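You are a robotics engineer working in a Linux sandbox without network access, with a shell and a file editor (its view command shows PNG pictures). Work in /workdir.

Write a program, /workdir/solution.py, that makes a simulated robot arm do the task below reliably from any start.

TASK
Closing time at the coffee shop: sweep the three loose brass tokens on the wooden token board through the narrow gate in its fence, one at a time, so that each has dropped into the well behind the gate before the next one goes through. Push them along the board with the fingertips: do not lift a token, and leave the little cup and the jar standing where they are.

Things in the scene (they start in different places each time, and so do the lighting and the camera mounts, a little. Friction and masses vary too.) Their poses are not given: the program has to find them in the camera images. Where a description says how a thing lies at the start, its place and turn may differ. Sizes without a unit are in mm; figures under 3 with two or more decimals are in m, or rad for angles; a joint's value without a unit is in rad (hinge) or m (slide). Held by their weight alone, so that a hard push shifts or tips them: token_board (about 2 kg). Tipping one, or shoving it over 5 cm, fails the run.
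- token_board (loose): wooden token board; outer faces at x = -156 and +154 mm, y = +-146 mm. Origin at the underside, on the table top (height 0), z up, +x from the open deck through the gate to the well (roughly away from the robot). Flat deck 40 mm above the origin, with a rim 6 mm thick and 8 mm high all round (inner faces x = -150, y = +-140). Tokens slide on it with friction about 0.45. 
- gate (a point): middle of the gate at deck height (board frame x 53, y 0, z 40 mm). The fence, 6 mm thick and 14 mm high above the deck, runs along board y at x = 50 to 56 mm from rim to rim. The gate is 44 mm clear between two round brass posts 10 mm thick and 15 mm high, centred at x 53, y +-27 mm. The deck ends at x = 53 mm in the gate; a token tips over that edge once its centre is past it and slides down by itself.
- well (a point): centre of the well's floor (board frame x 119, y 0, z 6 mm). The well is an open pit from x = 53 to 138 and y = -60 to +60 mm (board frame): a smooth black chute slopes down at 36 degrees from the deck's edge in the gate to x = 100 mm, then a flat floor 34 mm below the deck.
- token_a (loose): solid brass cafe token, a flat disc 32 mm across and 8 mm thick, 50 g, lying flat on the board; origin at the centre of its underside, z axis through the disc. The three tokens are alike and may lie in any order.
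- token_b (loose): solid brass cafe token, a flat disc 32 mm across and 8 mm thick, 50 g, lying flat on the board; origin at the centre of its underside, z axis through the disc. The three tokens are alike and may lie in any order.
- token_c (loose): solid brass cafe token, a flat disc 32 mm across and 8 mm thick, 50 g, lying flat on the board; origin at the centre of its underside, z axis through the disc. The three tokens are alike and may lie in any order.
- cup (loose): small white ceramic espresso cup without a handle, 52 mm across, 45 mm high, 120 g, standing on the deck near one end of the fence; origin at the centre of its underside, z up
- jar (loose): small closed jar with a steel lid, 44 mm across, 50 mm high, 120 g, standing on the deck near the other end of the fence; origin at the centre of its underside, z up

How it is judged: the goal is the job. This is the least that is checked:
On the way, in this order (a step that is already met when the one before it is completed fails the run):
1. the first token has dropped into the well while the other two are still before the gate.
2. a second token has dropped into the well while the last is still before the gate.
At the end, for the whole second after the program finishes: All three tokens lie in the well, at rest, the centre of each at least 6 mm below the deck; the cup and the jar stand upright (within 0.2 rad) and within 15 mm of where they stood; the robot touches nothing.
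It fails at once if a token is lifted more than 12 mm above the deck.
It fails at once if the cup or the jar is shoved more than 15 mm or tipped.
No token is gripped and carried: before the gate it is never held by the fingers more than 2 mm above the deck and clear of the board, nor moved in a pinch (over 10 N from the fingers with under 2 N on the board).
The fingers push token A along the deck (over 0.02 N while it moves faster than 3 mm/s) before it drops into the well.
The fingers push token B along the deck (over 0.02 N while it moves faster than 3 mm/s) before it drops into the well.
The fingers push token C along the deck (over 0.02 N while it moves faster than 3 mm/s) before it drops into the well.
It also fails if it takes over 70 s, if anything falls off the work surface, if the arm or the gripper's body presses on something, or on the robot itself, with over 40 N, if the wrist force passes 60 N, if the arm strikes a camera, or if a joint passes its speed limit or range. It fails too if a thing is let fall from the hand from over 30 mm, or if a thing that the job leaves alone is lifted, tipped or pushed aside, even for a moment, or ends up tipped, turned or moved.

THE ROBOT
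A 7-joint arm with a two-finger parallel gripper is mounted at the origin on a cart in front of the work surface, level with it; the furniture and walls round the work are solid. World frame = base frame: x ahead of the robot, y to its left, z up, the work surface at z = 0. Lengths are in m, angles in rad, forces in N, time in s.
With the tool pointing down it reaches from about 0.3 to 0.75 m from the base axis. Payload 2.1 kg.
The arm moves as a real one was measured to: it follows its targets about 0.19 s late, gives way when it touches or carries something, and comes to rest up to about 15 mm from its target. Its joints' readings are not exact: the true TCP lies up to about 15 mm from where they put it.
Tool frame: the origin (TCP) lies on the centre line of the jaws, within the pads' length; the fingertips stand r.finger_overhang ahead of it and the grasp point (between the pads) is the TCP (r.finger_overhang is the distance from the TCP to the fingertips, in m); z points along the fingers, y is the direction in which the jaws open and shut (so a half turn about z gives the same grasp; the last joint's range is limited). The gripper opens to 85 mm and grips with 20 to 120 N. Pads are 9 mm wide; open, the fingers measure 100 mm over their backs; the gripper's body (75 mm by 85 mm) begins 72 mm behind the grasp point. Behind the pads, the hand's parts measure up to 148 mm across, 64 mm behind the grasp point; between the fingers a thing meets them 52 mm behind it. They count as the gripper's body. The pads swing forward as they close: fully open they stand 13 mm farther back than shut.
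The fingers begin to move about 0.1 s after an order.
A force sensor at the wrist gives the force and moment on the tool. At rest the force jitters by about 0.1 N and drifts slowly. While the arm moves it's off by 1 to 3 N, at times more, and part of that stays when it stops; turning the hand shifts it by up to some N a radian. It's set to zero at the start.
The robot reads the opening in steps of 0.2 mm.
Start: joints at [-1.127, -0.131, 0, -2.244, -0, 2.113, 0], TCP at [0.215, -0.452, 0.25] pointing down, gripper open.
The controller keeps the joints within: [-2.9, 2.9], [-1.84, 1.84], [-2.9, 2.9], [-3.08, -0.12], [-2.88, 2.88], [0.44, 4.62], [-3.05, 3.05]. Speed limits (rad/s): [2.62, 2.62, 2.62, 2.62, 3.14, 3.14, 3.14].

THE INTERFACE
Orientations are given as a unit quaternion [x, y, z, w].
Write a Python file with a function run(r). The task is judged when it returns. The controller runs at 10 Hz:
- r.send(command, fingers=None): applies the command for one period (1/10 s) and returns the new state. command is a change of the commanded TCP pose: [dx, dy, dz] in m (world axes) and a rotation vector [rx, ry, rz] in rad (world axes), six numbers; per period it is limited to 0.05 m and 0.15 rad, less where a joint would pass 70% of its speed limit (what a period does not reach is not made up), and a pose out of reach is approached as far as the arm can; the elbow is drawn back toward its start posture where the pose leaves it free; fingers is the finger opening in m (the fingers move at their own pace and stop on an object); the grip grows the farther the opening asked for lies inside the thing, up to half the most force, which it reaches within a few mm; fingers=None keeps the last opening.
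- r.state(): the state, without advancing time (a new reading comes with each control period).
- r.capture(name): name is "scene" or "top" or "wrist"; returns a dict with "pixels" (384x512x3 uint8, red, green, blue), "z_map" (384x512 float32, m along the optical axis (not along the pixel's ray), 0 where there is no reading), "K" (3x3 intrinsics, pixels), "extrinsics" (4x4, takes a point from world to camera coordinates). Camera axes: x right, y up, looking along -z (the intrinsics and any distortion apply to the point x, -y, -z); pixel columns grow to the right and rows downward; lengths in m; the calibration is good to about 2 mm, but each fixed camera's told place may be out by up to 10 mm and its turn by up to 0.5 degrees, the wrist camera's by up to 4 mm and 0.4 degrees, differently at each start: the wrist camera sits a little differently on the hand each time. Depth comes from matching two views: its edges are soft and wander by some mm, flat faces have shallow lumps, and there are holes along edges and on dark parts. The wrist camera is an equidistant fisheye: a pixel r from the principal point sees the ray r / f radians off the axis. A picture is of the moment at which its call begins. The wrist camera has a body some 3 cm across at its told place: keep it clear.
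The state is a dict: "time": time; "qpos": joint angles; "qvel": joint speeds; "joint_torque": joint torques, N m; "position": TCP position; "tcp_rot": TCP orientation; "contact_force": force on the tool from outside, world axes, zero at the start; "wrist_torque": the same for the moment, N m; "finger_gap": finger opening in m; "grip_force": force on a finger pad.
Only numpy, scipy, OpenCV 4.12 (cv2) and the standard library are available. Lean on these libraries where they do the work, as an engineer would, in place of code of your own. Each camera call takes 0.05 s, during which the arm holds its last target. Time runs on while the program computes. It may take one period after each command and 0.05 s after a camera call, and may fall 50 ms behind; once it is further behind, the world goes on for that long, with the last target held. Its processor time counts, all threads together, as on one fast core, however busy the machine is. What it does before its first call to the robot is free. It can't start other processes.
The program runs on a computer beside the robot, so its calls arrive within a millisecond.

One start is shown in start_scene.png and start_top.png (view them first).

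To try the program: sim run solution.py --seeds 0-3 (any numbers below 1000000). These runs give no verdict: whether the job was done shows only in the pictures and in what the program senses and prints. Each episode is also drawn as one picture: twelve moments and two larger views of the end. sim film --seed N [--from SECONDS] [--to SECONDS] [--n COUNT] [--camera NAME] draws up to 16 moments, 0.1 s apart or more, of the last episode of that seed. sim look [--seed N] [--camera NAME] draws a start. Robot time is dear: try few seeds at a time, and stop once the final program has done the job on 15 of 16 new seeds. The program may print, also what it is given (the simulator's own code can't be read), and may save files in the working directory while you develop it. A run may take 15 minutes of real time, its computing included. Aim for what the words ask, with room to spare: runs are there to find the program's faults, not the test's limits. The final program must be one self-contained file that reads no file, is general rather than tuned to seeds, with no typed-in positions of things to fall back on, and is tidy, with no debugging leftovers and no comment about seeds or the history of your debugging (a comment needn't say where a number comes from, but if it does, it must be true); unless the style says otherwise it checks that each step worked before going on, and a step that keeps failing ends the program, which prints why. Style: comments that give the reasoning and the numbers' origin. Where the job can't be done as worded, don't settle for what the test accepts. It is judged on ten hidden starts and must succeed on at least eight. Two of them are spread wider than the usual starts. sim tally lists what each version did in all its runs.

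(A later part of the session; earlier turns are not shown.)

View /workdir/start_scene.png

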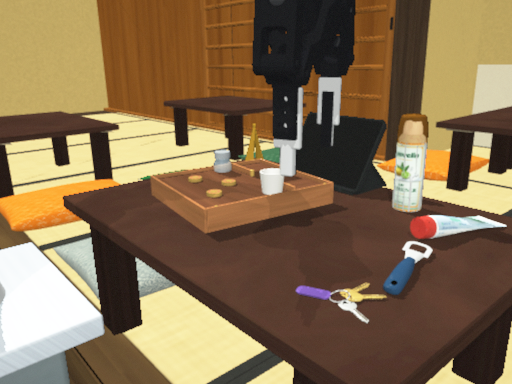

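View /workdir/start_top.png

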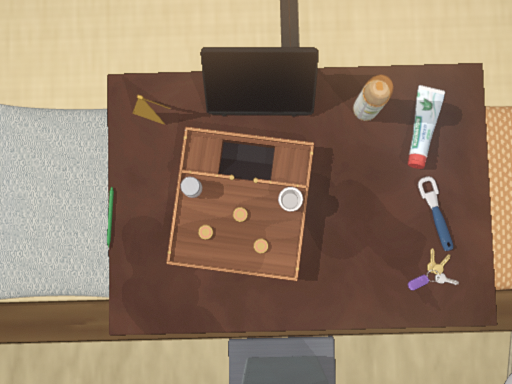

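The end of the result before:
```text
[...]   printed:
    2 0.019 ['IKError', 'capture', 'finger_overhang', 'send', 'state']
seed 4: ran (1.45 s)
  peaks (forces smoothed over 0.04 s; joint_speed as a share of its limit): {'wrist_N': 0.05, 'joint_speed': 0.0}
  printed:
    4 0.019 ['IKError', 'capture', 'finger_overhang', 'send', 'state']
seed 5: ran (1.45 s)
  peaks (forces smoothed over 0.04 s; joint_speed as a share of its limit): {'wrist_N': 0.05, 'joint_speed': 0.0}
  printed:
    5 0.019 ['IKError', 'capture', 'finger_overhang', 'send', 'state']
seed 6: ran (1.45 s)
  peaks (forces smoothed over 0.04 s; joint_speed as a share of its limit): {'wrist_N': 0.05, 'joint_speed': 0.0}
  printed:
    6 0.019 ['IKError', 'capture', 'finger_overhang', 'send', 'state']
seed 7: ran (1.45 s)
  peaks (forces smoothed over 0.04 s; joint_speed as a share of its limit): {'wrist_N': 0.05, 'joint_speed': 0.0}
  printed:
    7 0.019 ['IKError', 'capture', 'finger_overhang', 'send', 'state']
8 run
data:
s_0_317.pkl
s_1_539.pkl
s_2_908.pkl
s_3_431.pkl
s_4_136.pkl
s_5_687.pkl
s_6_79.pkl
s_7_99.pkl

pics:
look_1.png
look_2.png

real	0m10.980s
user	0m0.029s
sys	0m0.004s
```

```bash
cd /workdir; cat > v.py <<'E'
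import numpy as np,pickle,glob,cv2
rows=[];rows2=[]
for f in sorted(glob.glob('data/s_*')):
    d=pickle.load(open(f,'rb'))['top']
    K=d['K'];T=np.linalg.inv(d['extrinsics']);z=d['z_map']
    v,u=np.mgrid[:384,:512]
    P=np.stack([(u-K[0,2])/K[0,0]*z,-(v-K[1,2])/K[1,1]*z,-z],-1)@T[:3,:3].T+T[:3,3]
    h=np.clip((P[...,2]+.01)/.11*255,0,255).astype('u1');h=cv2.applyColorMap(h,cv2.COLORMAP_TURBO);h[z==0]=0
    s=np.s_[90:310,140:360]
    rows.append(cv2.resize(d['pixels'][s][...,::-1],None,fx=2,fy=2,interpolation=cv2.INTER_CUBIC));rows2.append(cv2.resize(h[s],None,fx=2,fy=2,interpolation=0))
cv2.imwrite('pics/a.png',np.vstack([np.hstack(rows[:4]),np.hstack(rows2[:4]),np.hstack(rows[4:]),np.hstack(rows2[4:])]))
E
python3 v.py
```

View /workdir/pics/a.png

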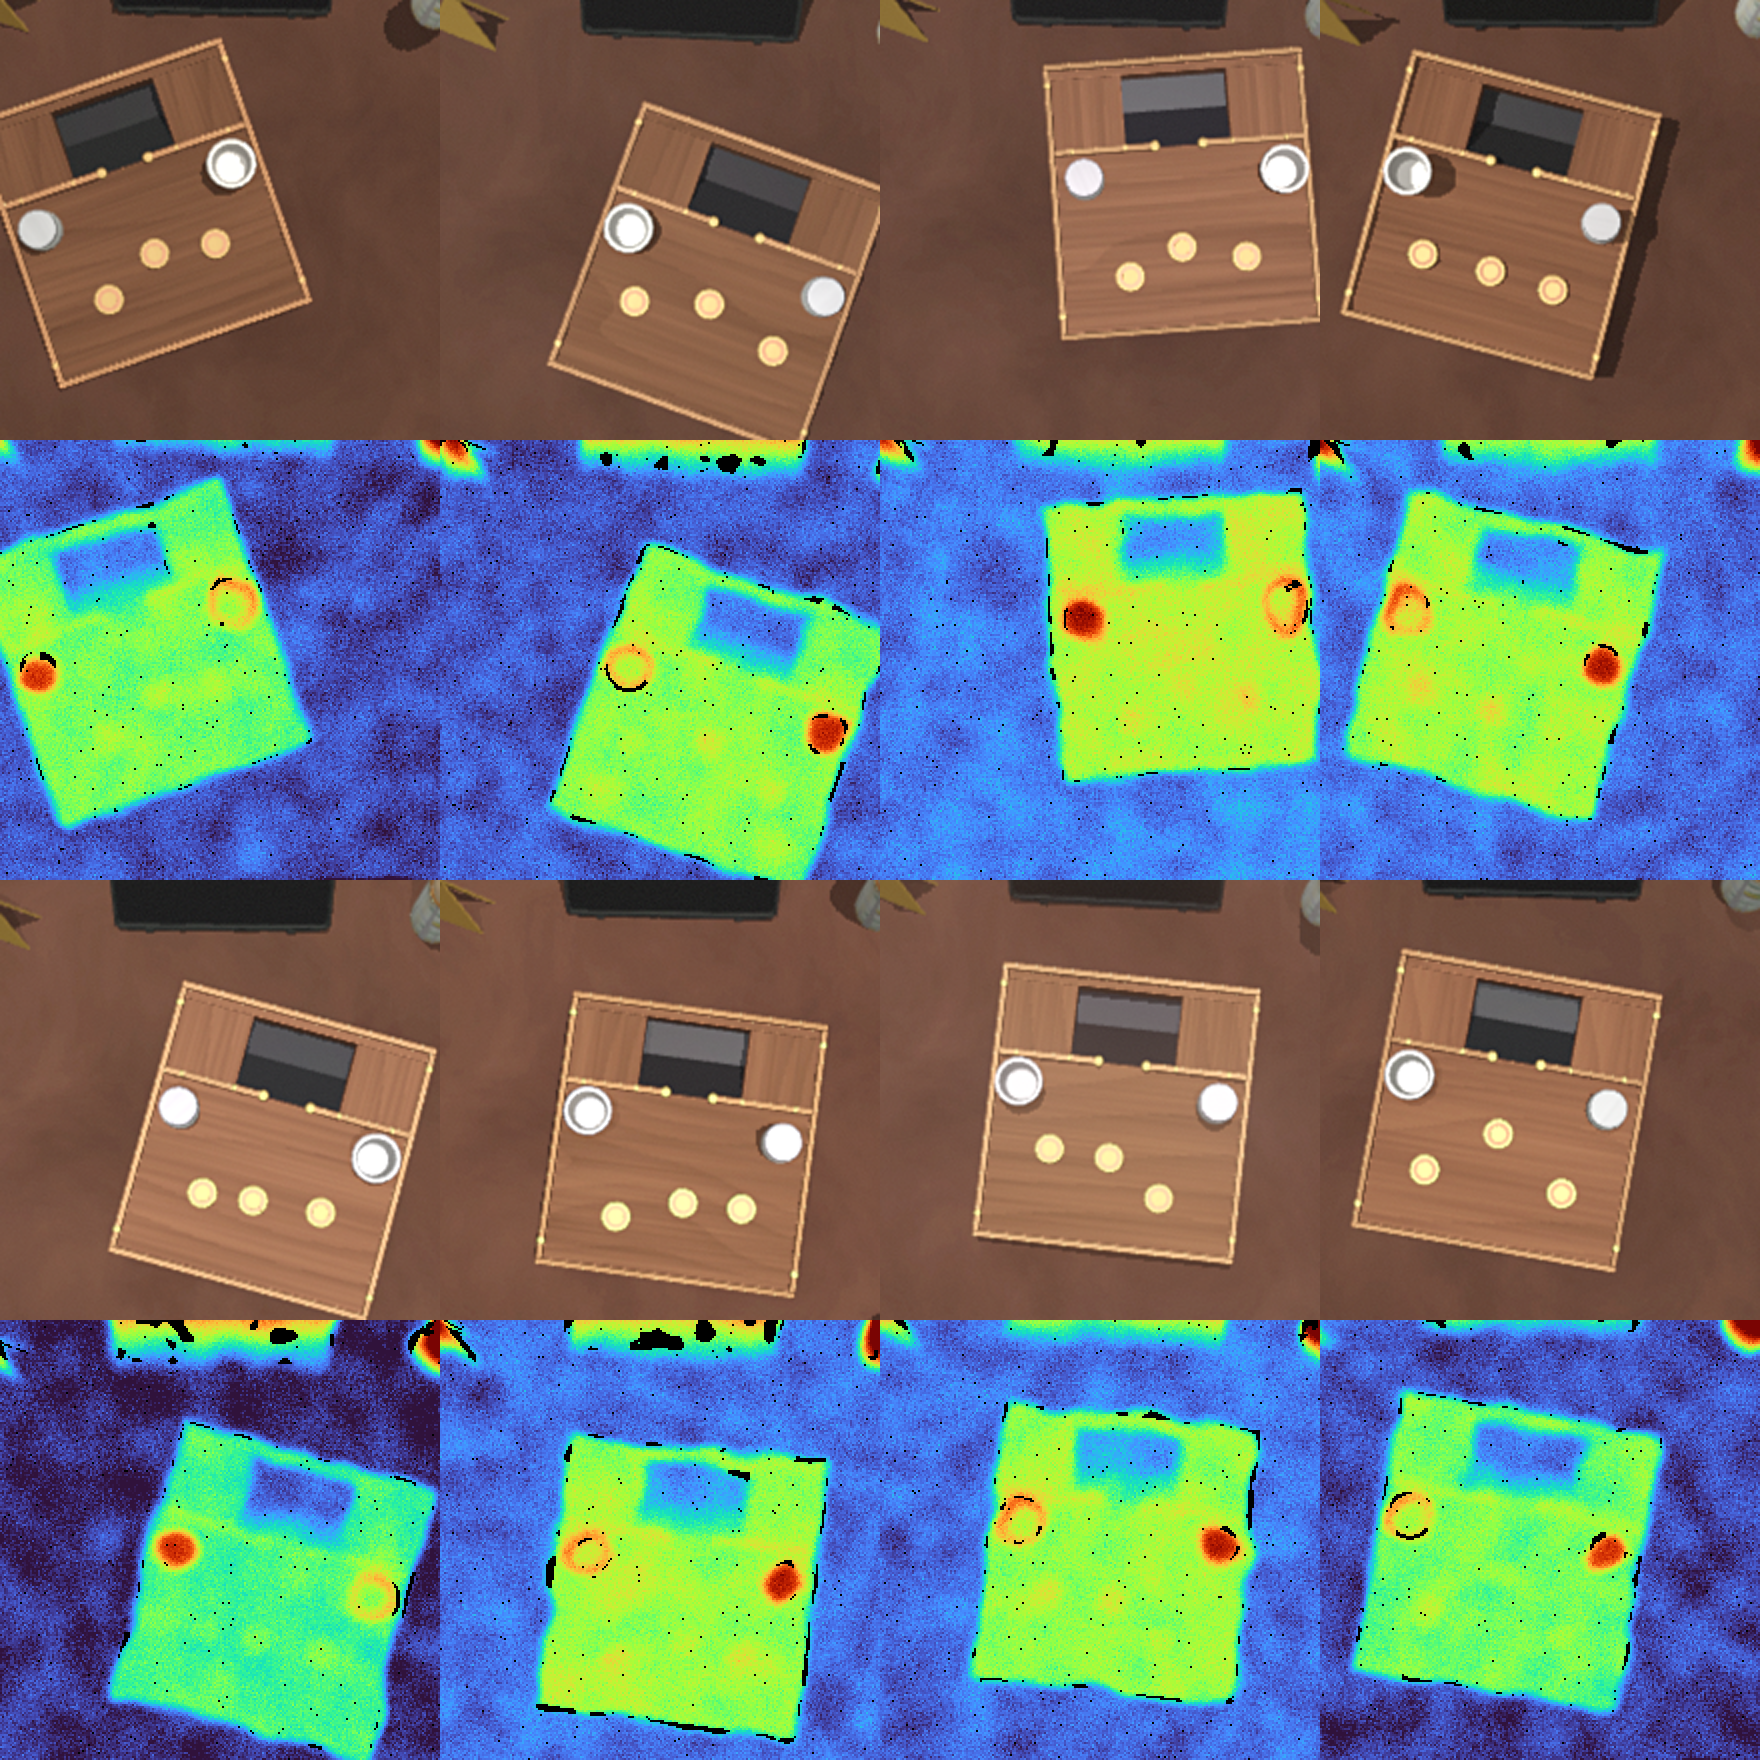

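```bash
cd /workdir; cat > probe.py <<'E'
import numpy as np, pickle, cv2
from scipy.spatial.transform import Rotation as Rot
def board(d):
    K=d['K'];T=np.linalg.inv(d['extrinsics']);z=d['z_map']
    v,u=np.mgrid[:384,:512]
    P=np.stack([(u-K[0,2])/K[0,0]*z,-(v-K[1,2])/K[1,1]*z,-z],-1)@T[:3,:3].T+T[:3,3]
    m=((P[...,2]>.022)&(z>0)&(P[...,0]>.25)&(P[...,0]<.75)).astype('u1')
    m=cv2.morphologyEx(m,cv2.MORPH_CLOSE,np.ones((3,3)))
    n,l,s,c=cv2.connectedComponentsWithStats(m)
    k=1+np.argmax(s[1:,4]);(cx,cy),wh,a=cv2.minAreaRect(P[(l==k)&(z>0)][:,:2].astype('f4'))
    return np.array([cx,cy]),np.radians((a+45)%90-45)
def run(r):
    top=r.capture('top');c,yaw=board(top);print(c,yaw)
    s=r.state();cp=s['position'].copy();cR=Rot.from_quat(s['tcp_rot']);log=[];pics=[top]
    def go(p,y,v,wait,f=None):
        nonlocal cp,cR
        R=Rot.from_euler('z',y)*Rot.from_euler('x',np.pi)
        dp=p-cp;dr=(R*cR.inv()).as_rotvec()
        n=int(max(np.linalg.norm(dp)/v*10,np.linalg.norm(dr)/.08,1))
        for i in range(n+wait):
            k=1/n if i<n else 0
            s=r.send(np.r_[dp*k,dr*k],f);cp=cp+dp*k;cR=Rot.from_rotvec(dr*k)*cR
            log.append((cp.copy(),cR.as_quat(),s))
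        print(round(s['time'],1),np.round((s['position']-cp)*1e3,1),np.round((Rot.from_quat(s['tcp_rot'])*cR.inv()).as_rotvec(),4),np.round(s['contact_force'],1),s['finger_gap'])
    def snap():
        d=r.capture('wrist');d['state']=r.state();d['top']=r.capture('top');pics.append(d)
    B=lambda x,y,z:np.r_[c+Rot.from_euler('z',yaw).as_matrix()[:2,:2]@[x,y],z]
    go(B(.06,0,.25),yaw,.25,10,.016);snap()
    go(B(.06,0,.16),yaw,.1,10);snap()
    go(B(.04,0,.10),yaw,.1,10);snap()
    go(B(-.06,0,.10),yaw,.04,10);snap()
    go(B(-.06,.05,.10),yaw-.6,.04,10);snap()
    go(B(-.06,-.05,.10),yaw+.6,.04,10);snap()
    go(B(0,0,.10),yaw,.04,10);snap()
    for i in range(60):
        s=r.send([0,0,-.001,0,0,0]);cp=cp+[0,0,-.001];log.append((cp.copy(),cR.as_quat(),s))
        if i==5:f0=s['contact_force'][2]
        if i>5 and s['contact_force'][2]-f0>4:break
    snap()
    go(B(0,0,.10),yaw,.02,10);snap()
    pickle.dump((log,pics),open('data/p_%d.pkl'%int(c[0]*1e3),'wb'))
E
sim run probe.py --seeds 0-1; ls data
```

```text
seed 0: ran (27.65 s)
  peaks (forces smoothed over 0.04 s; joint_speed as a share of its limit): {'wrist_N': 4.14, 'joint_speed': 0.18}
  printed:
    [0.51070046 0.00742157] -0.33735353424080644
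    3.2 [-0.1  1.7 -4.3] [ 0.0079 -0.0121 -0.0009] [-0.7 -0.2 -0.1] 0.015975
    5.2 [-2.8  0.7 -2.7] [0.0077 0.0178 0.0059] [-1.3 -0.6  0.1] 0.015975
    7.0 [-2.7 -0.2 -2.4] [0.0033 0.0175 0.0088] [-1.1  0.1  0.1] 0.015975
    10.4 [ 1.1 -3.3 -4.3] [-0.0131  0.0218  0.0167] [-1.  -0.3 -0. ] 0.015975
    12.8 [-4.4 -4.4 -0.8] [-0.0113  0.004   0.0146] [-0.5  0.   0. ] 0.015975
    16.4 [ 1.1 -0.4 -4.3] [-0.0104  0.0227 -0.0062] [-1.3 -0.5 -0. ] 0.015975
    19.4 [-1.4 -6.  -1.7] [-0.014  -0.0136  0.0156] [-1.1 -0.1 -0.2] 0.015975
    26.2 [ 2.5 -4.7 -7.2] [-0.014  -0.0091  0.0158] [-0.8 -0.1  0. ] 0.015975
seed 1: ran (28.05 s)
  peaks (forces smoothed over 0.04 s; joint_speed as a share of its limit): {'wrist_N': 3.54, 'joint_speed': 0.28}
  printed:
    [0.54938257 0.15660301] 0.3212879816753898
    4.0 [ 1.4 -0.8 -5.6] [-0.0028 -0.0129 -0.0108] [ 0.2  1.3 -0.4] 0.015975
    5.8 [-1.3 -3.4 -4.5] [-0.0178  0.0119 -0.0077] [0.2 1.4 0.3] 0.015975
    7.5 [-1.5 -3.2 -3. ] [-0.0166  0.0117 -0.0068] [0.5 1.2 0. ] 0.015975
    11.1 [ 2.2 -2.3 -4.7] [-0.0188  0.0155 -0.006 ] [ 0.6  1.4 -0. ] 0.015975
    13.3 [ 2.3 -3.1 -5.1] [-0.0186  0.0152  0.0168] [0.5 0.9 0.1] 0.015975
    16.9 [-3.  -2.3 -5. ] [-0.0163  0.0163 -0.0058] [-0.4  1.4  0.1] 0.015975
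    19.9 [-0.7 -3.4 -1.7] [-0.0057 -0.0163  0.017 ] [0.3 1.1 0. ] 0.015975
    26.6 [ 3.5 -2.2 -7.3] [-0.0065 -0.0133  0.015 ] [0.4 1.2 0. ] 0.015975
seed 0 drawn, picture: /workdir/pics/film_10_0.png
seed 1 drawn, picture: /workdir/pics/film_10_1.png
2 run
p_510.pkl
p_549.pkl
s_0_317.pkl
s_1_539.pkl
s_2_908.pkl
s_3_431.pkl
s_4_136.pkl
s_5_687.pkl
s_6_79.pkl
s_7_99.pkl
```

```bash
cd /workdir; cat > v2.py <<'E'
import numpy as np,pickle,glob,cv2
from scipy.spatial.transform import Rotation as Rot
np.set_printoptions(precision=4,suppress=True,linewidth=150)
for f in ['510','549']:
    log,pics=pickle.load(open(f'data/p_{f}.pkl','rb'))
    im=[p['pixels'][...,::-1] for p in pics[1:]]
    cv2.imwrite(f'pics/w{f}.png',np.vstack([np.hstack(im[i:i+3]) for i in (0,3,6)]))
    for p in pics[1:]:
        s=p['state'];T=np.eye(4);T[:3,:3]=Rot.from_quat(s['tcp_rot']).as_matrix();T[:3,3]=s['position']
        X=np.linalg.inv(T)@np.linalg.inv(p['extrinsics']);print(X[:3,3],Rot.from_matrix(X[:3,:3]).as_rotvec())
    if f=='510':
      for cp,q,s in log[55:]: print(round(s['time'],1),np.round(cp*1e3,1),np.round((s['position']-cp)*1e3,1),np.round((Rot.from_quat(s['tcp_rot'])*Rot.from_quat(q).inv()).as_rotvec(),3),np.round(s['contact_force'],1))
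E
python3 v2.py; python3 -c "import matplotlib"
```

View /workdir/pics/w510.png

View /workdir/pics/film_10_0.png

```text
[-0.0691  0.0193 -0.1532] [ 2.0916 -2.0903 -0.2593]
[-0.0691  0.0193 -0.1532] [ 2.0917 -2.0903 -0.2593]
[-0.0691  0.0193 -0.1531] [ 2.0917 -2.0902 -0.2592]
[-0.0691  0.0193 -0.1531] [ 2.0914 -2.0901 -0.2589]
[-0.069   0.0194 -0.1531] [ 2.0915 -2.09   -0.2589]
[-0.0691  0.0192 -0.1531] [ 2.0913 -2.0902 -0.2589]
[-0.0691  0.0193 -0.1531] [ 2.0914 -2.0901 -0.2589]
[-0.0691  0.0193 -0.1531] [ 2.0914 -2.0901 -0.2589]
[-0.0691  0.0193 -0.1531] [ 2.0914 -2.0901 -0.2589]
5.8 [551.6  -6.9 110. ] [ 4.3 -1.7 20.7] [0.007 0.013 0.009] [-0.8 -0.3 -0.1]
6.0 [548.4  -5.8 100. ] [ 3.9 -1.4 19.4] [0.008 0.015 0.009] [-0.2 -0.2  0.2]
6.0 [548.4  -5.8 100. ] [ 0.6 -0.1  8.8] [0.009 0.015 0.008] [-1.1 -0.1 -0.2]
6.2 [548.4  -5.8 100. ] [-2.2  0.8  0.9] [0.009 0.018 0.008] [-1.2  0.  -0.6]
6.2 [548.4  -5.8 100. ] [-3.2  0.9 -2.2] [0.009 0.019 0.009] [-1.2 -0.2 -0.5]
6.3 [548.4  -5.8 100. ] [-2.9  0.7 -2.3] [0.008 0.018 0.009] [-0.9 -0.1  0. ]
6.5 [548.4  -5.8 100. ] [-2.7  0.4 -2.2] [0.007 0.018 0.008] [-0.9 -0.1  0.1]
6.5 [548.4  -5.8 100. ] [-2.7  0.2 -2.3] [0.006 0.018 0.008] [-1.  -0.3 -0.1]
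6.7 [548.4  -5.8 100. ] [-2.7  0.1 -2.3] [0.005 0.018 0.008] [-0.9 -0.2 -0.1]
6.8 [548.4  -5.8 100. ] [-2.7 -0.  -2.3] [0.005 0.018 0.009] [-0.8  0.1  0.2]
6.8 [548.4  -5.8 100. ] [-2.7 -0.1 -2.4] [0.004 0.018 0.009] [-0.8 -0.1  0.1]
7.0 [548.4  -5.8 100. ] [-2.7 -0.2 -2.4] [0.003 0.018 0.009] [-1.1  0.1  0.1]
7.2 [544.5  -4.4 100. ] [ 1.3 -1.8 -2.4] [0.002 0.018 0.009] [-1.1 -0.  -0.1]
7.2 [540.6  -3.1 100. ] [ 5.1 -2.9 -2.5] [0.002 0.018 0.01 ] [-1.  -0.1 -0.2]
7.3 [536.7  -1.7 100. ] [ 8.1 -3.4 -3.4] [0.002 0.019 0.011] [-0.4 -0.1  0.3]
7.5 [532.7  -0.3 100. ] [ 9.8 -3.5 -5. ] [0.001 0.02  0.012] [-0.7 -0.1 -0.2]
7.5 [528.8   1.1 100. ] [10.5 -3.4 -6.2] [0.001 0.021 0.013] [-0.5  0.1 -0.2]
7.7 [524.9   2.5 100. ] [10.7 -3.4 -6.7] [-0.     0.022  0.013] [-1.  -0.3 -0.3]
7.8 [520.9   3.8 100. ] [10.7 -3.5 -6.6] [-0.001  0.022  0.014] [-1.1  0.1 -0.2]
7.8 [517.    5.2 100. ] [10.6 -3.6 -6.2] [-0.002  0.022  0.014] [-0.6 -0.1  0. ]
8.0 [513.1   6.6 100. ] [10.5 -3.8 -5.9] [-0.003  0.022  0.014] [-1.  -0.   0.1]
8.1 [509.1   8.  100. ] [10.4 -4.  -5.8] [-0.004  0.022  0.015] [-0.8  0.3 -0.4]
8.2 [505.2   9.4 100. ] [10.4 -4.1 -5.7] [-0.005  0.022  0.015] [-1.2 -0.2 -0.1]
8.2 [501.3  10.7 100. ] [10.3 -4.3 -5.8] [-0.006  0.022  0.015] [-0.9 -0.6  0.1]
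8.3 [497.3  12.1 100. ] [10.3 -4.4 -5.8] [-0.006  0.022  0.016] [-1.3 -0.7  0.4]
8.4 [493.4  13.5 100. ] [10.2 -4.5 -5.8] [-0.007  0.022  0.016] [-1.2 -0.1  0.3]
8.6 [489.5  14.9 100. ] [10.2 -4.7 -5.8] [-0.008  0.023  0.016] [-0.9 -0.2 -0.2]
8.7 [485.5  16.2 100. ] [10.2 -4.8 -5.8] [-0.009  0.023  0.017] [-0.9 -0.9 -0.5]
8.8 [481.6  17.6 100. ] [10.1 -4.9 -5.7] [-0.009  0.023  0.017] [-0.5  0.  -0.2]
8.8 [477.7  19.  100. ] [10.1 -5.  -5.7] [-0.01   0.023  0.017] [-1.2  0.1 -0.4]
8.9 [473.7  20.4 100. ] [10.1 -5.2 -5.7] [-0.011  0.023  0.017] [-1.7 -0.5 -0.2]
9.1 [469.8  21.8 100. ] [10.  -5.2 -5.6] [-0.011  0.023  0.018] [-1.4 -0.7 -0.1]
9.2 [465.9  23.1 100. ] [10.  -5.3 -5.6] [-0.011  0.023  0.018] [-0.7 -0.2  0. ]
9.2 [461.9  24.5 100. ] [ 9.9 -5.3 -5.6] [-0.012  0.023  0.018] [-0.9 -0.2  0.2]
9.3 [458.   25.9 100. ] [ 9.9 -5.3 -5.5] [-0.012  0.023  0.018] [-0.5 -0.2 -0.2]
9.4 [454.1  27.3 100. ] [ 9.9 -5.3 -5.5] [-0.012  0.024  0.018] [-0.9 -0.1  0. ]
9.6 [454.1  27.3 100. ] [ 5.9 -4.  -5.5] [-0.012  0.024  0.018] [-0.9 -0.2 -0.3]
9.7 [454.1  27.3 100. ] [ 2.8 -3.  -5.2] [-0.012  0.023  0.018] [-1.1 -0.6  0.1]
9.8 [454.1  27.3 100. ] [ 1.4 -2.7 -4.8] [-0.013  0.023  0.018] [-1.2 -0.5 -0.1]
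9.8 [454.1  27.3 100. ] [ 1.  -2.9 -4.4] [-0.013  0.022  0.018] [-0.8 -0.3  0.2]
9.9 [454.1  27.3 100. ] [ 1.1 -3.2 -4.3] [-0.013  0.022  0.017] [-0.9 -0.3  0.1]
10.1 [454.1  27.3 100. ] [ 1.1 -3.4 -4.3] [-0.013  0.022  0.017] [-1.  -0.5 -0.1]
10.2 [454.1  27.3 100. ] [ 1.1 -3.4 -4.3] [-0.013  0.022  0.017] [-0.9 -0.4  0. ]
10.2 [454.1  27.3 100. ] [ 1.1 -3.4 -4.3] [-0.013  0.022  0.017] [-1.2 -0.4  0.3]
10.3 [454.1  27.3 100. ] [ 1.1 -3.3 -4.3] [-0.013  0.022  0.017] [-0.9 -0.5  0. ]
10.4 [454.1  27.3 100. ] [ 1.1 -3.3 -4.3] [-0.013  0.022  0.017] [-1.  -0.3 -0. ]
10.7 [455.5  31.2 100. ] [-0.3 -7.2 -4.3] [-0.013  0.022  0.066] [-0.8 -0.5  0.3]
10.8 [456.8  35.1 100. ] [ -1.6 -10.4  -4.3] [-0.012  0.022  0.094] [-1.2 -0.8  0.3]
10.8 [458.2  39.1 100. ] [ -3.  -11.8  -4.2] [-0.012  0.021  0.106] [-1.2 -0.7 -0.4]
10.9 [459.6  43.  100. ] [ -4.4 -11.9  -4.2] [-0.012  0.021  0.11 ] [-0.4 -0.5 -0.3]
11.1 [461.   46.9 100. ] [ -5.9 -11.8  -4.1] [-0.012  0.02   0.112] [-0.2  0.  -0.2]
11.2 [462.4  50.9 100. ] [ -7.  -11.9  -3.7] [-0.012  0.019  0.113] [-1.3 -0.  -0.6]
11.2 [463.7  54.8 100. ] [ -7.4 -12.1  -2.9] [-0.012  0.016  0.113] [-0.8  0.1 -0.1]
11.3 [465.1  58.7 100. ] [ -7.6 -12.5  -1.8] [-0.012  0.013  0.113] [-1.1 -0.1 -0.1]
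11.4 [466.5  62.7 100. ] [ -7.7 -12.8  -0.8] [-0.012  0.01   0.112] [-0.7 -0.3 -0.8]
11.6 [467.9  66.6 100. ] [ -7.8 -13.1   0.1] [-0.012  0.008  0.112] [-0.6  0.1 -0.2]
11.7 [469.3  70.5 100. ] [ -7.9 -13.2   0.5] [-0.012  0.006  0.112] [-0.3 -0.1  0.6]
11.8 [470.6  74.5 100. ] [ -7.8 -13.3   0.4] [-0.012  0.005  0.111] [-0.3 -0.8  0.1]
11.8 [470.6  74.5 100. ] [-6.3 -9.4  0.3] [-0.012  0.004  0.062] [-0.6 -0.4  0.2]
11.9 [470.6  74.5 100. ] [-5.1 -6.2 -0.1] [-0.011  0.003  0.033] [ 0.5  0.1 -0.4]
12.1 [470.6  74.5 100. ] [-4.6 -4.9 -0.5] [-0.011  0.004  0.022] [-0.4  0.2 -0.5]
12.2 [470.6  74.5 100. ] [-4.4 -4.8 -0.7] [-0.011  0.004  0.017] [-0.1  0.  -0.3]
12.2 [470.6  74.5 100. ] [-4.4 -4.8 -0.8] [-0.011  0.004  0.015] [-0.2  0.1 -0.2]
12.3 [470.6  74.5 100. ] [-4.4 -4.8 -0.8] [-0.011  0.004  0.015] [-0.2 -0.  -0.3]
12.4 [470.6  74.5 100. ] [-4.4 -4.8 -0.8] [-0.011  0.004  0.014] [-0.4  0.  -0.1]
12.6 [470.6  74.5 100. ] [-4.4 -4.8 -0.8] [-0.011  0.004  0.014] [-0.3  0.  -0. ]
12.7 [470.6  74.5 100. ] [-4.4 -4.6 -0.8] [-0.011  0.004  0.014] [-0.2  0.1 -0. ]
12.8 [470.6  74.5 100. ] [-4.4 -4.4 -0.8] [-0.011  0.004  0.015] [-0.5  0.   0. ]
12.9 [469.3  70.7 100. ] [-3.2 -0.2 -0.8] [-0.011  0.004 -0.033] [-0.4  0.1 -0.2]
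13.1 [468.   66.9 100. ] [-1.8  3.5 -0.8] [-0.011  0.003 -0.073] [-0.2  0.1  0. ]
13.2 [466.7  63.1 100. ] [-0.3  6.  -0.8] [-0.012  0.003 -0.09 ] [ 0.   0.1 -0.2]
13.2 [465.3  59.4 100. ] [ 1.4  7.  -0.8] [-0.012  0.003 -0.097] [-0.5  0.3 -0.2]
13.3 [464.   55.6 100. ] [ 2.9  7.4 -1. ] [-0.012  0.004 -0.099] [-0.1  0.1  0.3]
13.4 [462.7  51.8 100. ] [ 3.7  7.7 -1.7] [-0.013  0.006 -0.1  ] [-0.8  0.8  0.7]
13.6 [461.4  48.  100. ] [ 4.   8.1 -2.7] [-0.013  0.008 -0.1  ] [-0.7  0.6 -0.1]
13.7 [460.   44.3 100. ] [ 4.2  8.4 -3.7] [-0.014  0.011 -0.1  ] [-1.   0.1 -0.5]
13.8 [458.7  40.5 100. ] [ 4.4  8.4 -4.7] [-0.015  0.014 -0.1  ] [-0.7  0.4  0.1]
13.8 [457.4  36.7 100. ] [ 4.6  8.3 -5.4] [-0.015  0.016 -0.1  ] [-1.1  0.2  0.2]
13.9 [456.1  32.9 100. ] [ 4.7  8.1 -5.7] [-0.015  0.018 -0.1  ] [-1.7  0.   0.2]
14.1 [454.7  29.2 100. ] [ 4.7  8.  -5.7] [-0.015  0.019 -0.099] [-1.1  0.5 -0.1]
14.2 [453.4  25.4 100. ] [ 4.6  7.9 -5.5] [-0.015  0.019 -0.099] [-1.   0.8 -0.1]
14.2 [452.1  21.6 100. ] [ 4.5  7.9 -5.2] [-0.015  0.02  -0.099] [-0.8 -0.1 -0.1]
14.3 [450.8  17.8 100. ] [ 4.3  7.9 -5.1] [-0.015  0.021 -0.099] [-0.8 -0.  -0.1]
14.4 [449.4  14.1 100. ] [ 4.1  7.8 -4.9] [-0.015  0.021 -0.099] [-1.1 -0.  -0.3]
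14.6 [448.1  10.3 100. ] [ 4.1  7.8 -4.9] [-0.015  0.022 -0.099] [-1.  -0.1 -0.2]
14.7 [446.8   6.5 100. ] [ 4.1  7.8 -4.8] [-0.015  0.022 -0.099] [-1.2 -0.4 -0. ]
14.8 [445.5   2.7 100. ] [ 4.1  7.8 -4.8] [-0.015  0.022 -0.099] [-1.3 -0.5 -0. ]
14.8 [444.2  -1.  100. ] [ 4.1  7.8 -4.8] [-0.014  0.022 -0.099] [-1.5 -0.3 -0.4]
14.9 [442.8  -4.8 100. ] [ 4.1  7.8 -4.8] [-0.014  0.022 -0.099] [-1.5 -0.4 -0.3]
15.1 [441.5  -8.6 100. ] [ 4.1  7.8 -4.8] [-0.014  0.022 -0.099] [-1.5 -0.8  0.5]
15.2 [440.2 -12.4 100. ] [ 4.1  7.8 -4.7] [-0.013  0.022 -0.099] [-2.  -0.  -0.2]
15.2 [438.9 -16.1 100. ] [ 4.1  7.8 -4.7] [-0.013  0.022 -0.099] [-1.1 -0.1 -0. ]
15.3 [437.5 -19.9 100. ] [ 4.1  7.8 -4.7] [-0.012  0.023 -0.099] [-1.2 -0.9 -0.5]
15.4 [437.5 -19.9 100. ] [ 2.7  4.1 -4.6] [-0.011  0.023 -0.052] [-1.1 -0.2  0.2]
15.6 [437.5 -19.9 100. ] [ 1.7  1.1 -4.5] [-0.011  0.023 -0.025] [-1.6 -1.5 -0.4]
15.7 [437.5 -19.9 100. ] [ 1.3  0.1 -4.4] [-0.011  0.023 -0.014] [-0.9 -1.1 -0.2]
15.8 [437.5 -19.9 100. ] [ 1.2  0.1 -4.3] [-0.01   0.023 -0.009] [-0.9 -0.7 -0.2]
15.8 [437.5 -19.9 100. ] [ 1.2  0.1 -4.3] [-0.01   0.023 -0.007] [-1.1 -0.3 -0.1]
15.9 [437.5 -19.9 100. ] [ 1.2  0.1 -4.3] [-0.01   0.023 -0.006] [-1.1 -0.3 -0.1]
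16.1 [437.5 -19.9 100. ] [ 1.2  0.1 -4.3] [-0.01   0.023 -0.006] [-1.3 -0.5 -0.2]
16.1 [437.5 -19.9 100. ] [ 1.2  0.  -4.3] [-0.01   0.023 -0.006] [-1.2 -0.5 -0.2]
16.2 [437.5 -19.9 100. ] [ 1.1 -0.1 -4.3] [-0.01   0.023 -0.006] [-1.1 -0.5 -0.1]
16.4 [437.5 -19.9 100. ] [ 1.1 -0.4 -4.3] [-0.01   0.023 -0.006] [-1.3 -0.5 -0. ]
16.6 [441.4 -18.5 100. ] [-2.7 -2.3 -4.2] [-0.01   0.023  0.025] [-1.4 -0.2 -0.1]
16.6 [445.2 -17.  100. ] [-6.3 -3.9 -4.2] [-0.009  0.022  0.054] [-1.4 -0.4 -0.1]
16.8 [449.1 -15.6 100. ] [-9.6 -5.2 -4. ] [-0.009  0.02   0.069] [-1.7 -0.4 -0.3]
16.9 [452.9 -14.1 100. ] [-12.   -5.6  -3.1] [-0.009  0.018  0.075] [-1.4 -0.7  0.1]
16.9 [456.8 -12.7 100. ] [-13.   -5.5  -1.3] [-0.009  0.013  0.078] [-1.5 -1.1 -0.3]
17.1 [460.6 -11.3 100. ] [-13.3  -5.3   0.5] [-0.01   0.007  0.079] [-1.2 -0.8  0.4]
17.1 [464.5  -9.8 100. ] [-13.3  -5.4   1.4] [-0.01   0.004  0.079] [-1.8 -0.3  0.4]
17.2 [468.3  -8.4 100. ] [-13.1  -5.6   1.6] [-0.011  0.002  0.079] [-1.8 -0.6  0.1]
17.4 [472.2  -7.  100. ] [-12.9  -5.9   1.3] [-0.011  0.     0.079] [-1.4 -0.7 -0.4]
17.4 [476.   -5.5 100. ] [-12.6  -6.2   0.9] [-0.012 -0.001  0.079] [-1.7 -0.7 -0.5]
17.6 [479.9  -4.1 100. ] [-12.2  -6.5   0.5] [-0.012 -0.003  0.079] [-1.3  0.  -0.9]
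17.6 [483.7  -2.6 100. ] [-11.8  -6.9   0.3] [-0.013 -0.005  0.079] [-1.3 -0.1 -0.7]
17.8 [487.6  -1.2 100. ] [-11.3  -7.3   0.1] [-0.013 -0.007  0.078] [-1.6 -0.2 -0.2]
17.9 [491.4   0.2 100. ] [-10.9  -7.7  -0. ] [-0.013 -0.009  0.078] [-1.1  0.2 -0.5]
17.9 [495.3   1.7 100. ] [-10.5  -8.1  -0.1] [-0.013 -0.011  0.078] [-1.3  0.5  0.5]
18.1 [499.1   3.1 100. ] [-10.   -8.5  -0.3] [-0.014 -0.014  0.077] [-1.3 -0.2  0.2]
18.1 [503.    4.5 100. ] [-9.9 -8.9 -0.4] [-0.014 -0.015  0.077] [-1.5 -0.3 -0.4]
18.2 [506.8   6.  100. ] [-9.9 -9.2 -0.5] [-0.014 -0.015  0.077] [-1.9 -0.8 -0.3]
18.4 [510.7   7.4 100. ] [-9.9 -9.2 -0.5] [-0.014 -0.015  0.077] [-0.9 -0.4  0.1]
18.4 [510.7   7.4 100. ] [-6.  -7.7 -0.5] [-0.014 -0.015  0.046] [-1.4 -0.2  0.1]
18.6 [510.7   7.4 100. ] [-3.  -6.4 -0.7] [-0.014 -0.015  0.028] [-1.   0.1  0.3]
18.6 [510.7   7.4 100. ] [-1.6 -6.  -1.2] [-0.014 -0.014  0.021] [-1.   0.2 -0.5]
18.8 [510.7   7.4 100. ] [-1.3 -6.  -1.6] [-0.014 -0.014  0.018] [-1.1 -0.1 -0.2]
18.9 [510.7   7.4 100. ] [-1.4 -6.  -1.7] [-0.014 -0.014  0.016] [-1.2 -0.2 -0.1]
18.9 [510.7   7.4 100. ] [-1.4 -6.  -1.7] [-0.014 -0.014  0.016] [-1.1 -0.1 -0.3]
19.1 [510.7   7.4 100. ] [-1.4 -6.  -1.7] [-0.014 -0.014  0.016] [-0.9 -0.2 -0.2]
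19.1 [510.7   7.4 100. ] [-1.4 -6.  -1.7] [-0.014 -0.014  0.016] [-0.9 -0.2 -0.2]
19.2 [510.7   7.4 100. ] [-1.4 -6.  -1.7] [-0.014 -0.014  0.016] [-1.1 -0.1 -0.2]
19.4 [510.7   7.4 100. ] [-1.4 -6.  -1.7] [-0.014 -0.014  0.016] [-1.1 -0.1 -0.2]
19.6 [510.7   7.4  99. ] [-1.4 -6.  -0.7] [-0.014 -0.014  0.016] [-1.2 -0.2 -0.4]
19.6 [510.7   7.4  98. ] [-1.4 -6.   0.2] [-0.014 -0.013  0.016] [-1.1 -0.1 -0.1]
19.8 [510.7   7.4  97. ] [-1.6 -6.   0.8] [-0.014 -0.013  0.016] [-1.2 -0.2 -0.1]
19.9 [510.7   7.4  96. ] [-1.9 -5.9  1.1] [-0.014 -0.011  0.016] [-1.2 -0.3 -0.3]
19.9 [510.7   7.4  95. ] [-2.4 -5.9  1.1] [-0.014 -0.009  0.016] [-1.2 -0.4  0.1]
20.1 [510.7   7.4  94. ] [-2.9 -5.9  1.1] [-0.014 -0.007  0.016] [-1.1 -0.2 -0.3]
20.1 [510.7   7.4  93. ] [-3.3 -5.8  1.1] [-0.014 -0.005  0.016] [-0.8 -0.3  0.2]
20.2 [510.7   7.4  92. ] [-3.7 -5.8  1.2] [-0.014 -0.004  0.016] [-1.  -0.  -0.1]
20.4 [510.7   7.4  91. ] [-4.1 -5.8  1.3] [-0.014 -0.002  0.016] [-1.  -0.2 -0.1]
20.4 [510.7   7.4  90. ] [-4.4 -5.7  1.5] [-0.014 -0.     0.016] [-0.9 -0.1 -0. ]
20.6 [510.7   7.4  89. ] [-4.7 -5.7  1.6] [-0.014  0.001  0.016] [-0.8 -0.3 -0.2]
20.6 [510.7   7.4  88. ] [-5.1 -5.7  1.7] [-0.014  0.003  0.016] [-0.6 -0.2 -0.2]
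20.8 [510.7   7.4  87. ] [-5.4 -5.7  1.8] [-0.014  0.005  0.016] [-0.9 -0.1 -0.1]
20.9 [510.7   7.4  86. ] [-5.7 -5.6  2. ] [-0.014  0.006  0.016] [-0.9 -0.3  0.3]
20.9 [510.7   7.4  85. ] [-6.  -5.6  2.1] [-0.014  0.008  0.016] [-1.1 -0.1  0. ]
21.1 [510.7   7.4  84. ] [-6.3 -5.6  2.2] [-0.014  0.01   0.016] [-1.1 -0.1  0. ]
21.1 [510.7   7.4  83. ] [-6.6 -5.6  2.3] [-0.014  0.011  0.016] [-0.8  0.1  0.1]
21.2 [510.7   7.4  82. ] [-6.9 -5.5  2.4] [-0.014  0.013  0.016] [-0.8 -0.1  0.1]
21.4 [510.7   7.4  81. ] [-7.1 -5.5  2.5] [-0.014  0.014  0.016] [-1.1 -0.1  0.2]
21.4 [510.7   7.4  80. ] [-7.1 -5.5  2.6] [-0.014  0.014  0.016] [-0.9  0.   0.1]
21.6 [510.7   7.4  79. ] [-7.  -5.5  2.6] [-0.014  0.014  0.016] [-1.4  0.4 -0. ]
21.6 [510.7   7.4  78. ] [-7.  -5.4  2.6] [-0.014  0.014  0.016] [-0.9  0.4 -0.1]
21.8 [510.7   7.4  77. ] [-6.9 -5.4  2.6] [-0.014  0.014  0.016] [-0.9  0.6 -0.2]
21.9 [510.7   7.4  76. ] [-6.9 -5.4  2.6] [-0.014  0.014  0.016] [-0.6  0.   0.3]
21.9 [510.7   7.4  75. ] [-6.8 -5.4  2.6] [-0.014  0.014  0.016] [-1.   0.   0.1]
22.1 [510.7   7.4  74. ] [-6.8 -5.3  2.7] [-0.014  0.014  0.016] [-1.1  0.   0.2]
22.1 [510.7   7.4  73. ] [-6.7 -5.3  2.7] [-0.014  0.014  0.016] [-1.2  0.1 -0.2]
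22.2 [510.7   7.4  72. ] [-6.7 -5.3  2.7] [-0.014  0.014  0.016] [-1.3 -0.1 -0.1]
22.4 [510.7   7.4  71. ] [-6.6 -5.3  2.7] [-0.014  0.014  0.016] [-1.1  0.4 -0.1]
22.4 [510.7   7.4  70. ] [-6.6 -5.2  2.8] [-0.014  0.014  0.016] [-0.9  0.2  0.1]
22.6 [510.7   7.4  69. ] [-6.5 -5.2  2.8] [-0.014  0.014  0.016] [-1.  -0.1 -0.3]
22.6 [510.7   7.4  68. ] [-6.5 -5.2  2.8] [-0.014  0.014  0.016] [-1.1 -0.2  0.1]
22.8 [510.7   7.4  67. ] [-6.4 -5.2  2.8] [-0.014  0.014  0.016] [-0.9 -0.  -0.1]
22.9 [510.7   7.4  66. ] [-6.4 -5.2  2.8] [-0.014  0.014  0.016] [-0.7  0.2 -0.1]
22.9 [510.7   7.4  65. ] [-6.4 -5.2  2.8] [-0.014  0.014  0.016] [-1.1  0.1  0. ]
23.1 [510.7   7.4  64. ] [-6.3 -5.1  2.8] [-0.014  0.014  0.016] [-1.3 -0.3  0.4]
23.1 [510.7   7.4  63. ] [-6.3 -5.1  2.9] [-0.014  0.014  0.016] [-0.9 -0.1 -0. ]
23.2 [510.7   7.4  62. ] [-6.2 -5.1  3.1] [-0.014  0.014  0.016] [-2.7 -0.2  4. ]
23.4 [510.7   7.4  64. ] [-6.2 -5.1  1.1] [-0.014  0.014  0.016] [-3.1 -0.3  3.7]
23.6 [510.7   7.4  66. ] [-6.2 -5.1 -0.9] [-0.014  0.014  0.016] [-3.  -0.2  3.9]
23.6 [510.7   7.4  68. ] [-6.2 -5.1 -2.8] [-0.014  0.014  0.016] [-3.4 -0.5  3.3]
23.8 [510.7   7.4  70. ] [-6.1 -5.1 -4.8] [-0.014  0.014  0.016] [-3.8 -0.2  2.9]
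23.9 [510.7   7.4  72. ] [-6.1 -5.1 -6.8] [-0.014  0.014  0.016] [-3.8 -0.3  2.5]
23.9 [510.7   7.4  74. ] [-5.6 -5.  -8.5] [-0.014  0.013  0.016] [-0.9 -0.1 -0.4]
24.1 [510.7   7.4  76. ] [-3.6 -5.  -9.2] [-0.014  0.01   0.016] [-1.1  0.2 -0.5]
24.1 [510.7   7.4  78. ] [-1.6 -4.9 -9.9] [-0.014  0.006  0.016] [-0.9 -0.   0.1]
24.2 [510.7   7.4  80. ] [ -0.3  -4.9 -10.7] [-0.014  0.003  0.016] [-0.5 -0.  -0. ]
24.4 [510.7   7.4  82. ] [  0.6  -4.9 -11.3] [-0.014  0.     0.016] [-0.8 -0.3  0. ]
24.4 [510.7   7.4  84. ] [  1.5  -4.9 -11.6] [-0.014 -0.003  0.016] [-1.3 -0.5 -0. ]
24.6 [510.7   7.4  86. ] [  2.4  -4.8 -11.7] [-0.014 -0.007  0.016] [-0.9 -0.  -0.1]
24.6 [510.7   7.4  88. ] [  2.7  -4.8 -11.8] [-0.014 -0.008  0.016] [-1.4  0.1  0. ]
24.8 [510.7   7.4  90. ] [  2.7  -4.8 -11.8] [-0.014 -0.008  0.016] [-1.6 -0.1 -0.3]
24.9 [510.7   7.4  92. ] [  2.6  -4.8 -11.8] [-0.014 -0.008  0.016] [-1.  -0.1 -0.3]
24.9 [510.7   7.4  94. ] [  2.5  -4.8 -11.7] [-0.014 -0.008  0.016] [-0.9 -0.1 -0.4]
25.1 [510.7   7.4  96. ] [  2.4  -4.8 -11.7] [-0.014 -0.008  0.016] [-0.8 -0.2 -0.4]
25.1 [510.7   7.4  98. ] [  2.4  -4.8 -11.7] [-0.014 -0.008  0.016] [-1.  -0.3 -0.3]
25.2 [510.7   7.4 100. ] [  2.4  -4.8 -11.7] [-0.014 -0.008  0.016] [-0.7 -0.7 -0.2]
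25.4 [510.7   7.4 100. ] [ 2.4 -4.8 -9.7] [-0.014 -0.008  0.016] [-1.5 -0.2 -0.2]
25.4 [510.7   7.4 100. ] [ 2.5 -4.8 -8.1] [-0.014 -0.009  0.016] [-0.9 -0.1 -0.1]
25.6 [510.7   7.4 100. ] [ 2.5 -4.8 -7.3] [-0.014 -0.009  0.016] [-1.  -0.4 -0. ]
25.6 [510.7   7.4 100. ] [ 2.5 -4.8 -7.2] [-0.014 -0.009  0.016] [-0.9 -0.2 -0.1]
25.8 [510.7   7.4 100. ] [ 2.5 -4.8 -7.2] [-0.014 -0.009  0.016] [-1.  -0.3  0.1]
25.9 [510.7   7.4 100. ] [ 2.5 -4.8 -7.2] [-0.014 -0.009  0.016] [-1.  -0.2 -0. ]
25.9 [510.7   7.4 100. ] [ 2.5 -4.8 -7.2] [-0.014 -0.009  0.016] [-1. -0.  0.]
26.1 [510.7   7.4 100. ] [ 2.5 -4.8 -7.2] [-0.014 -0.009  0.016] [-1.  -0.1  0.1]
26.1 [510.7   7.4 100. ] [ 2.5 -4.8 -7.2] [-0.014 -0.009  0.016] [-1.  -0.3  0. ]
26.2 [510.7   7.4 100. ] [ 2.5 -4.7 -7.2] [-0.014 -0.009  0.016] [-0.8 -0.1  0. ]
[-0.0692  0.0192 -0.1532] [ 2.0925 -2.0901 -0.2607]
[-0.0691  0.0193 -0.1532] [ 2.0914 -2.0901 -0.259 ]
[-0.0691  0.0193 -0.1531] [ 2.0914 -2.0901 -0.259 ]
[-0.0691  0.0193 -0.1531] [ 2.0914 -2.0901 -0.2589]
[-0.0691  0.0193 -0.1531] [ 2.0914 -2.0901 -0.2589]
[-0.0691  0.0193 -0.1531] [ 2.0914 -2.0901 -0.2589]
[-0.0691  0.0193 -0.1531] [ 2.0914 -2.0901 -0.2589]
[-0.0692  0.0193 -0.1531] [ 2.0913 -2.0903 -0.2588]
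[-0.0691  0.0193 -0.1531] [ 2.0914 -2.0901 -0.2589]
Traceback (most recent call last):
  File "<string>", line 1, in <module>
    import matplotlib
ModuleNotFoundError: No module named 'matplotlib'
```

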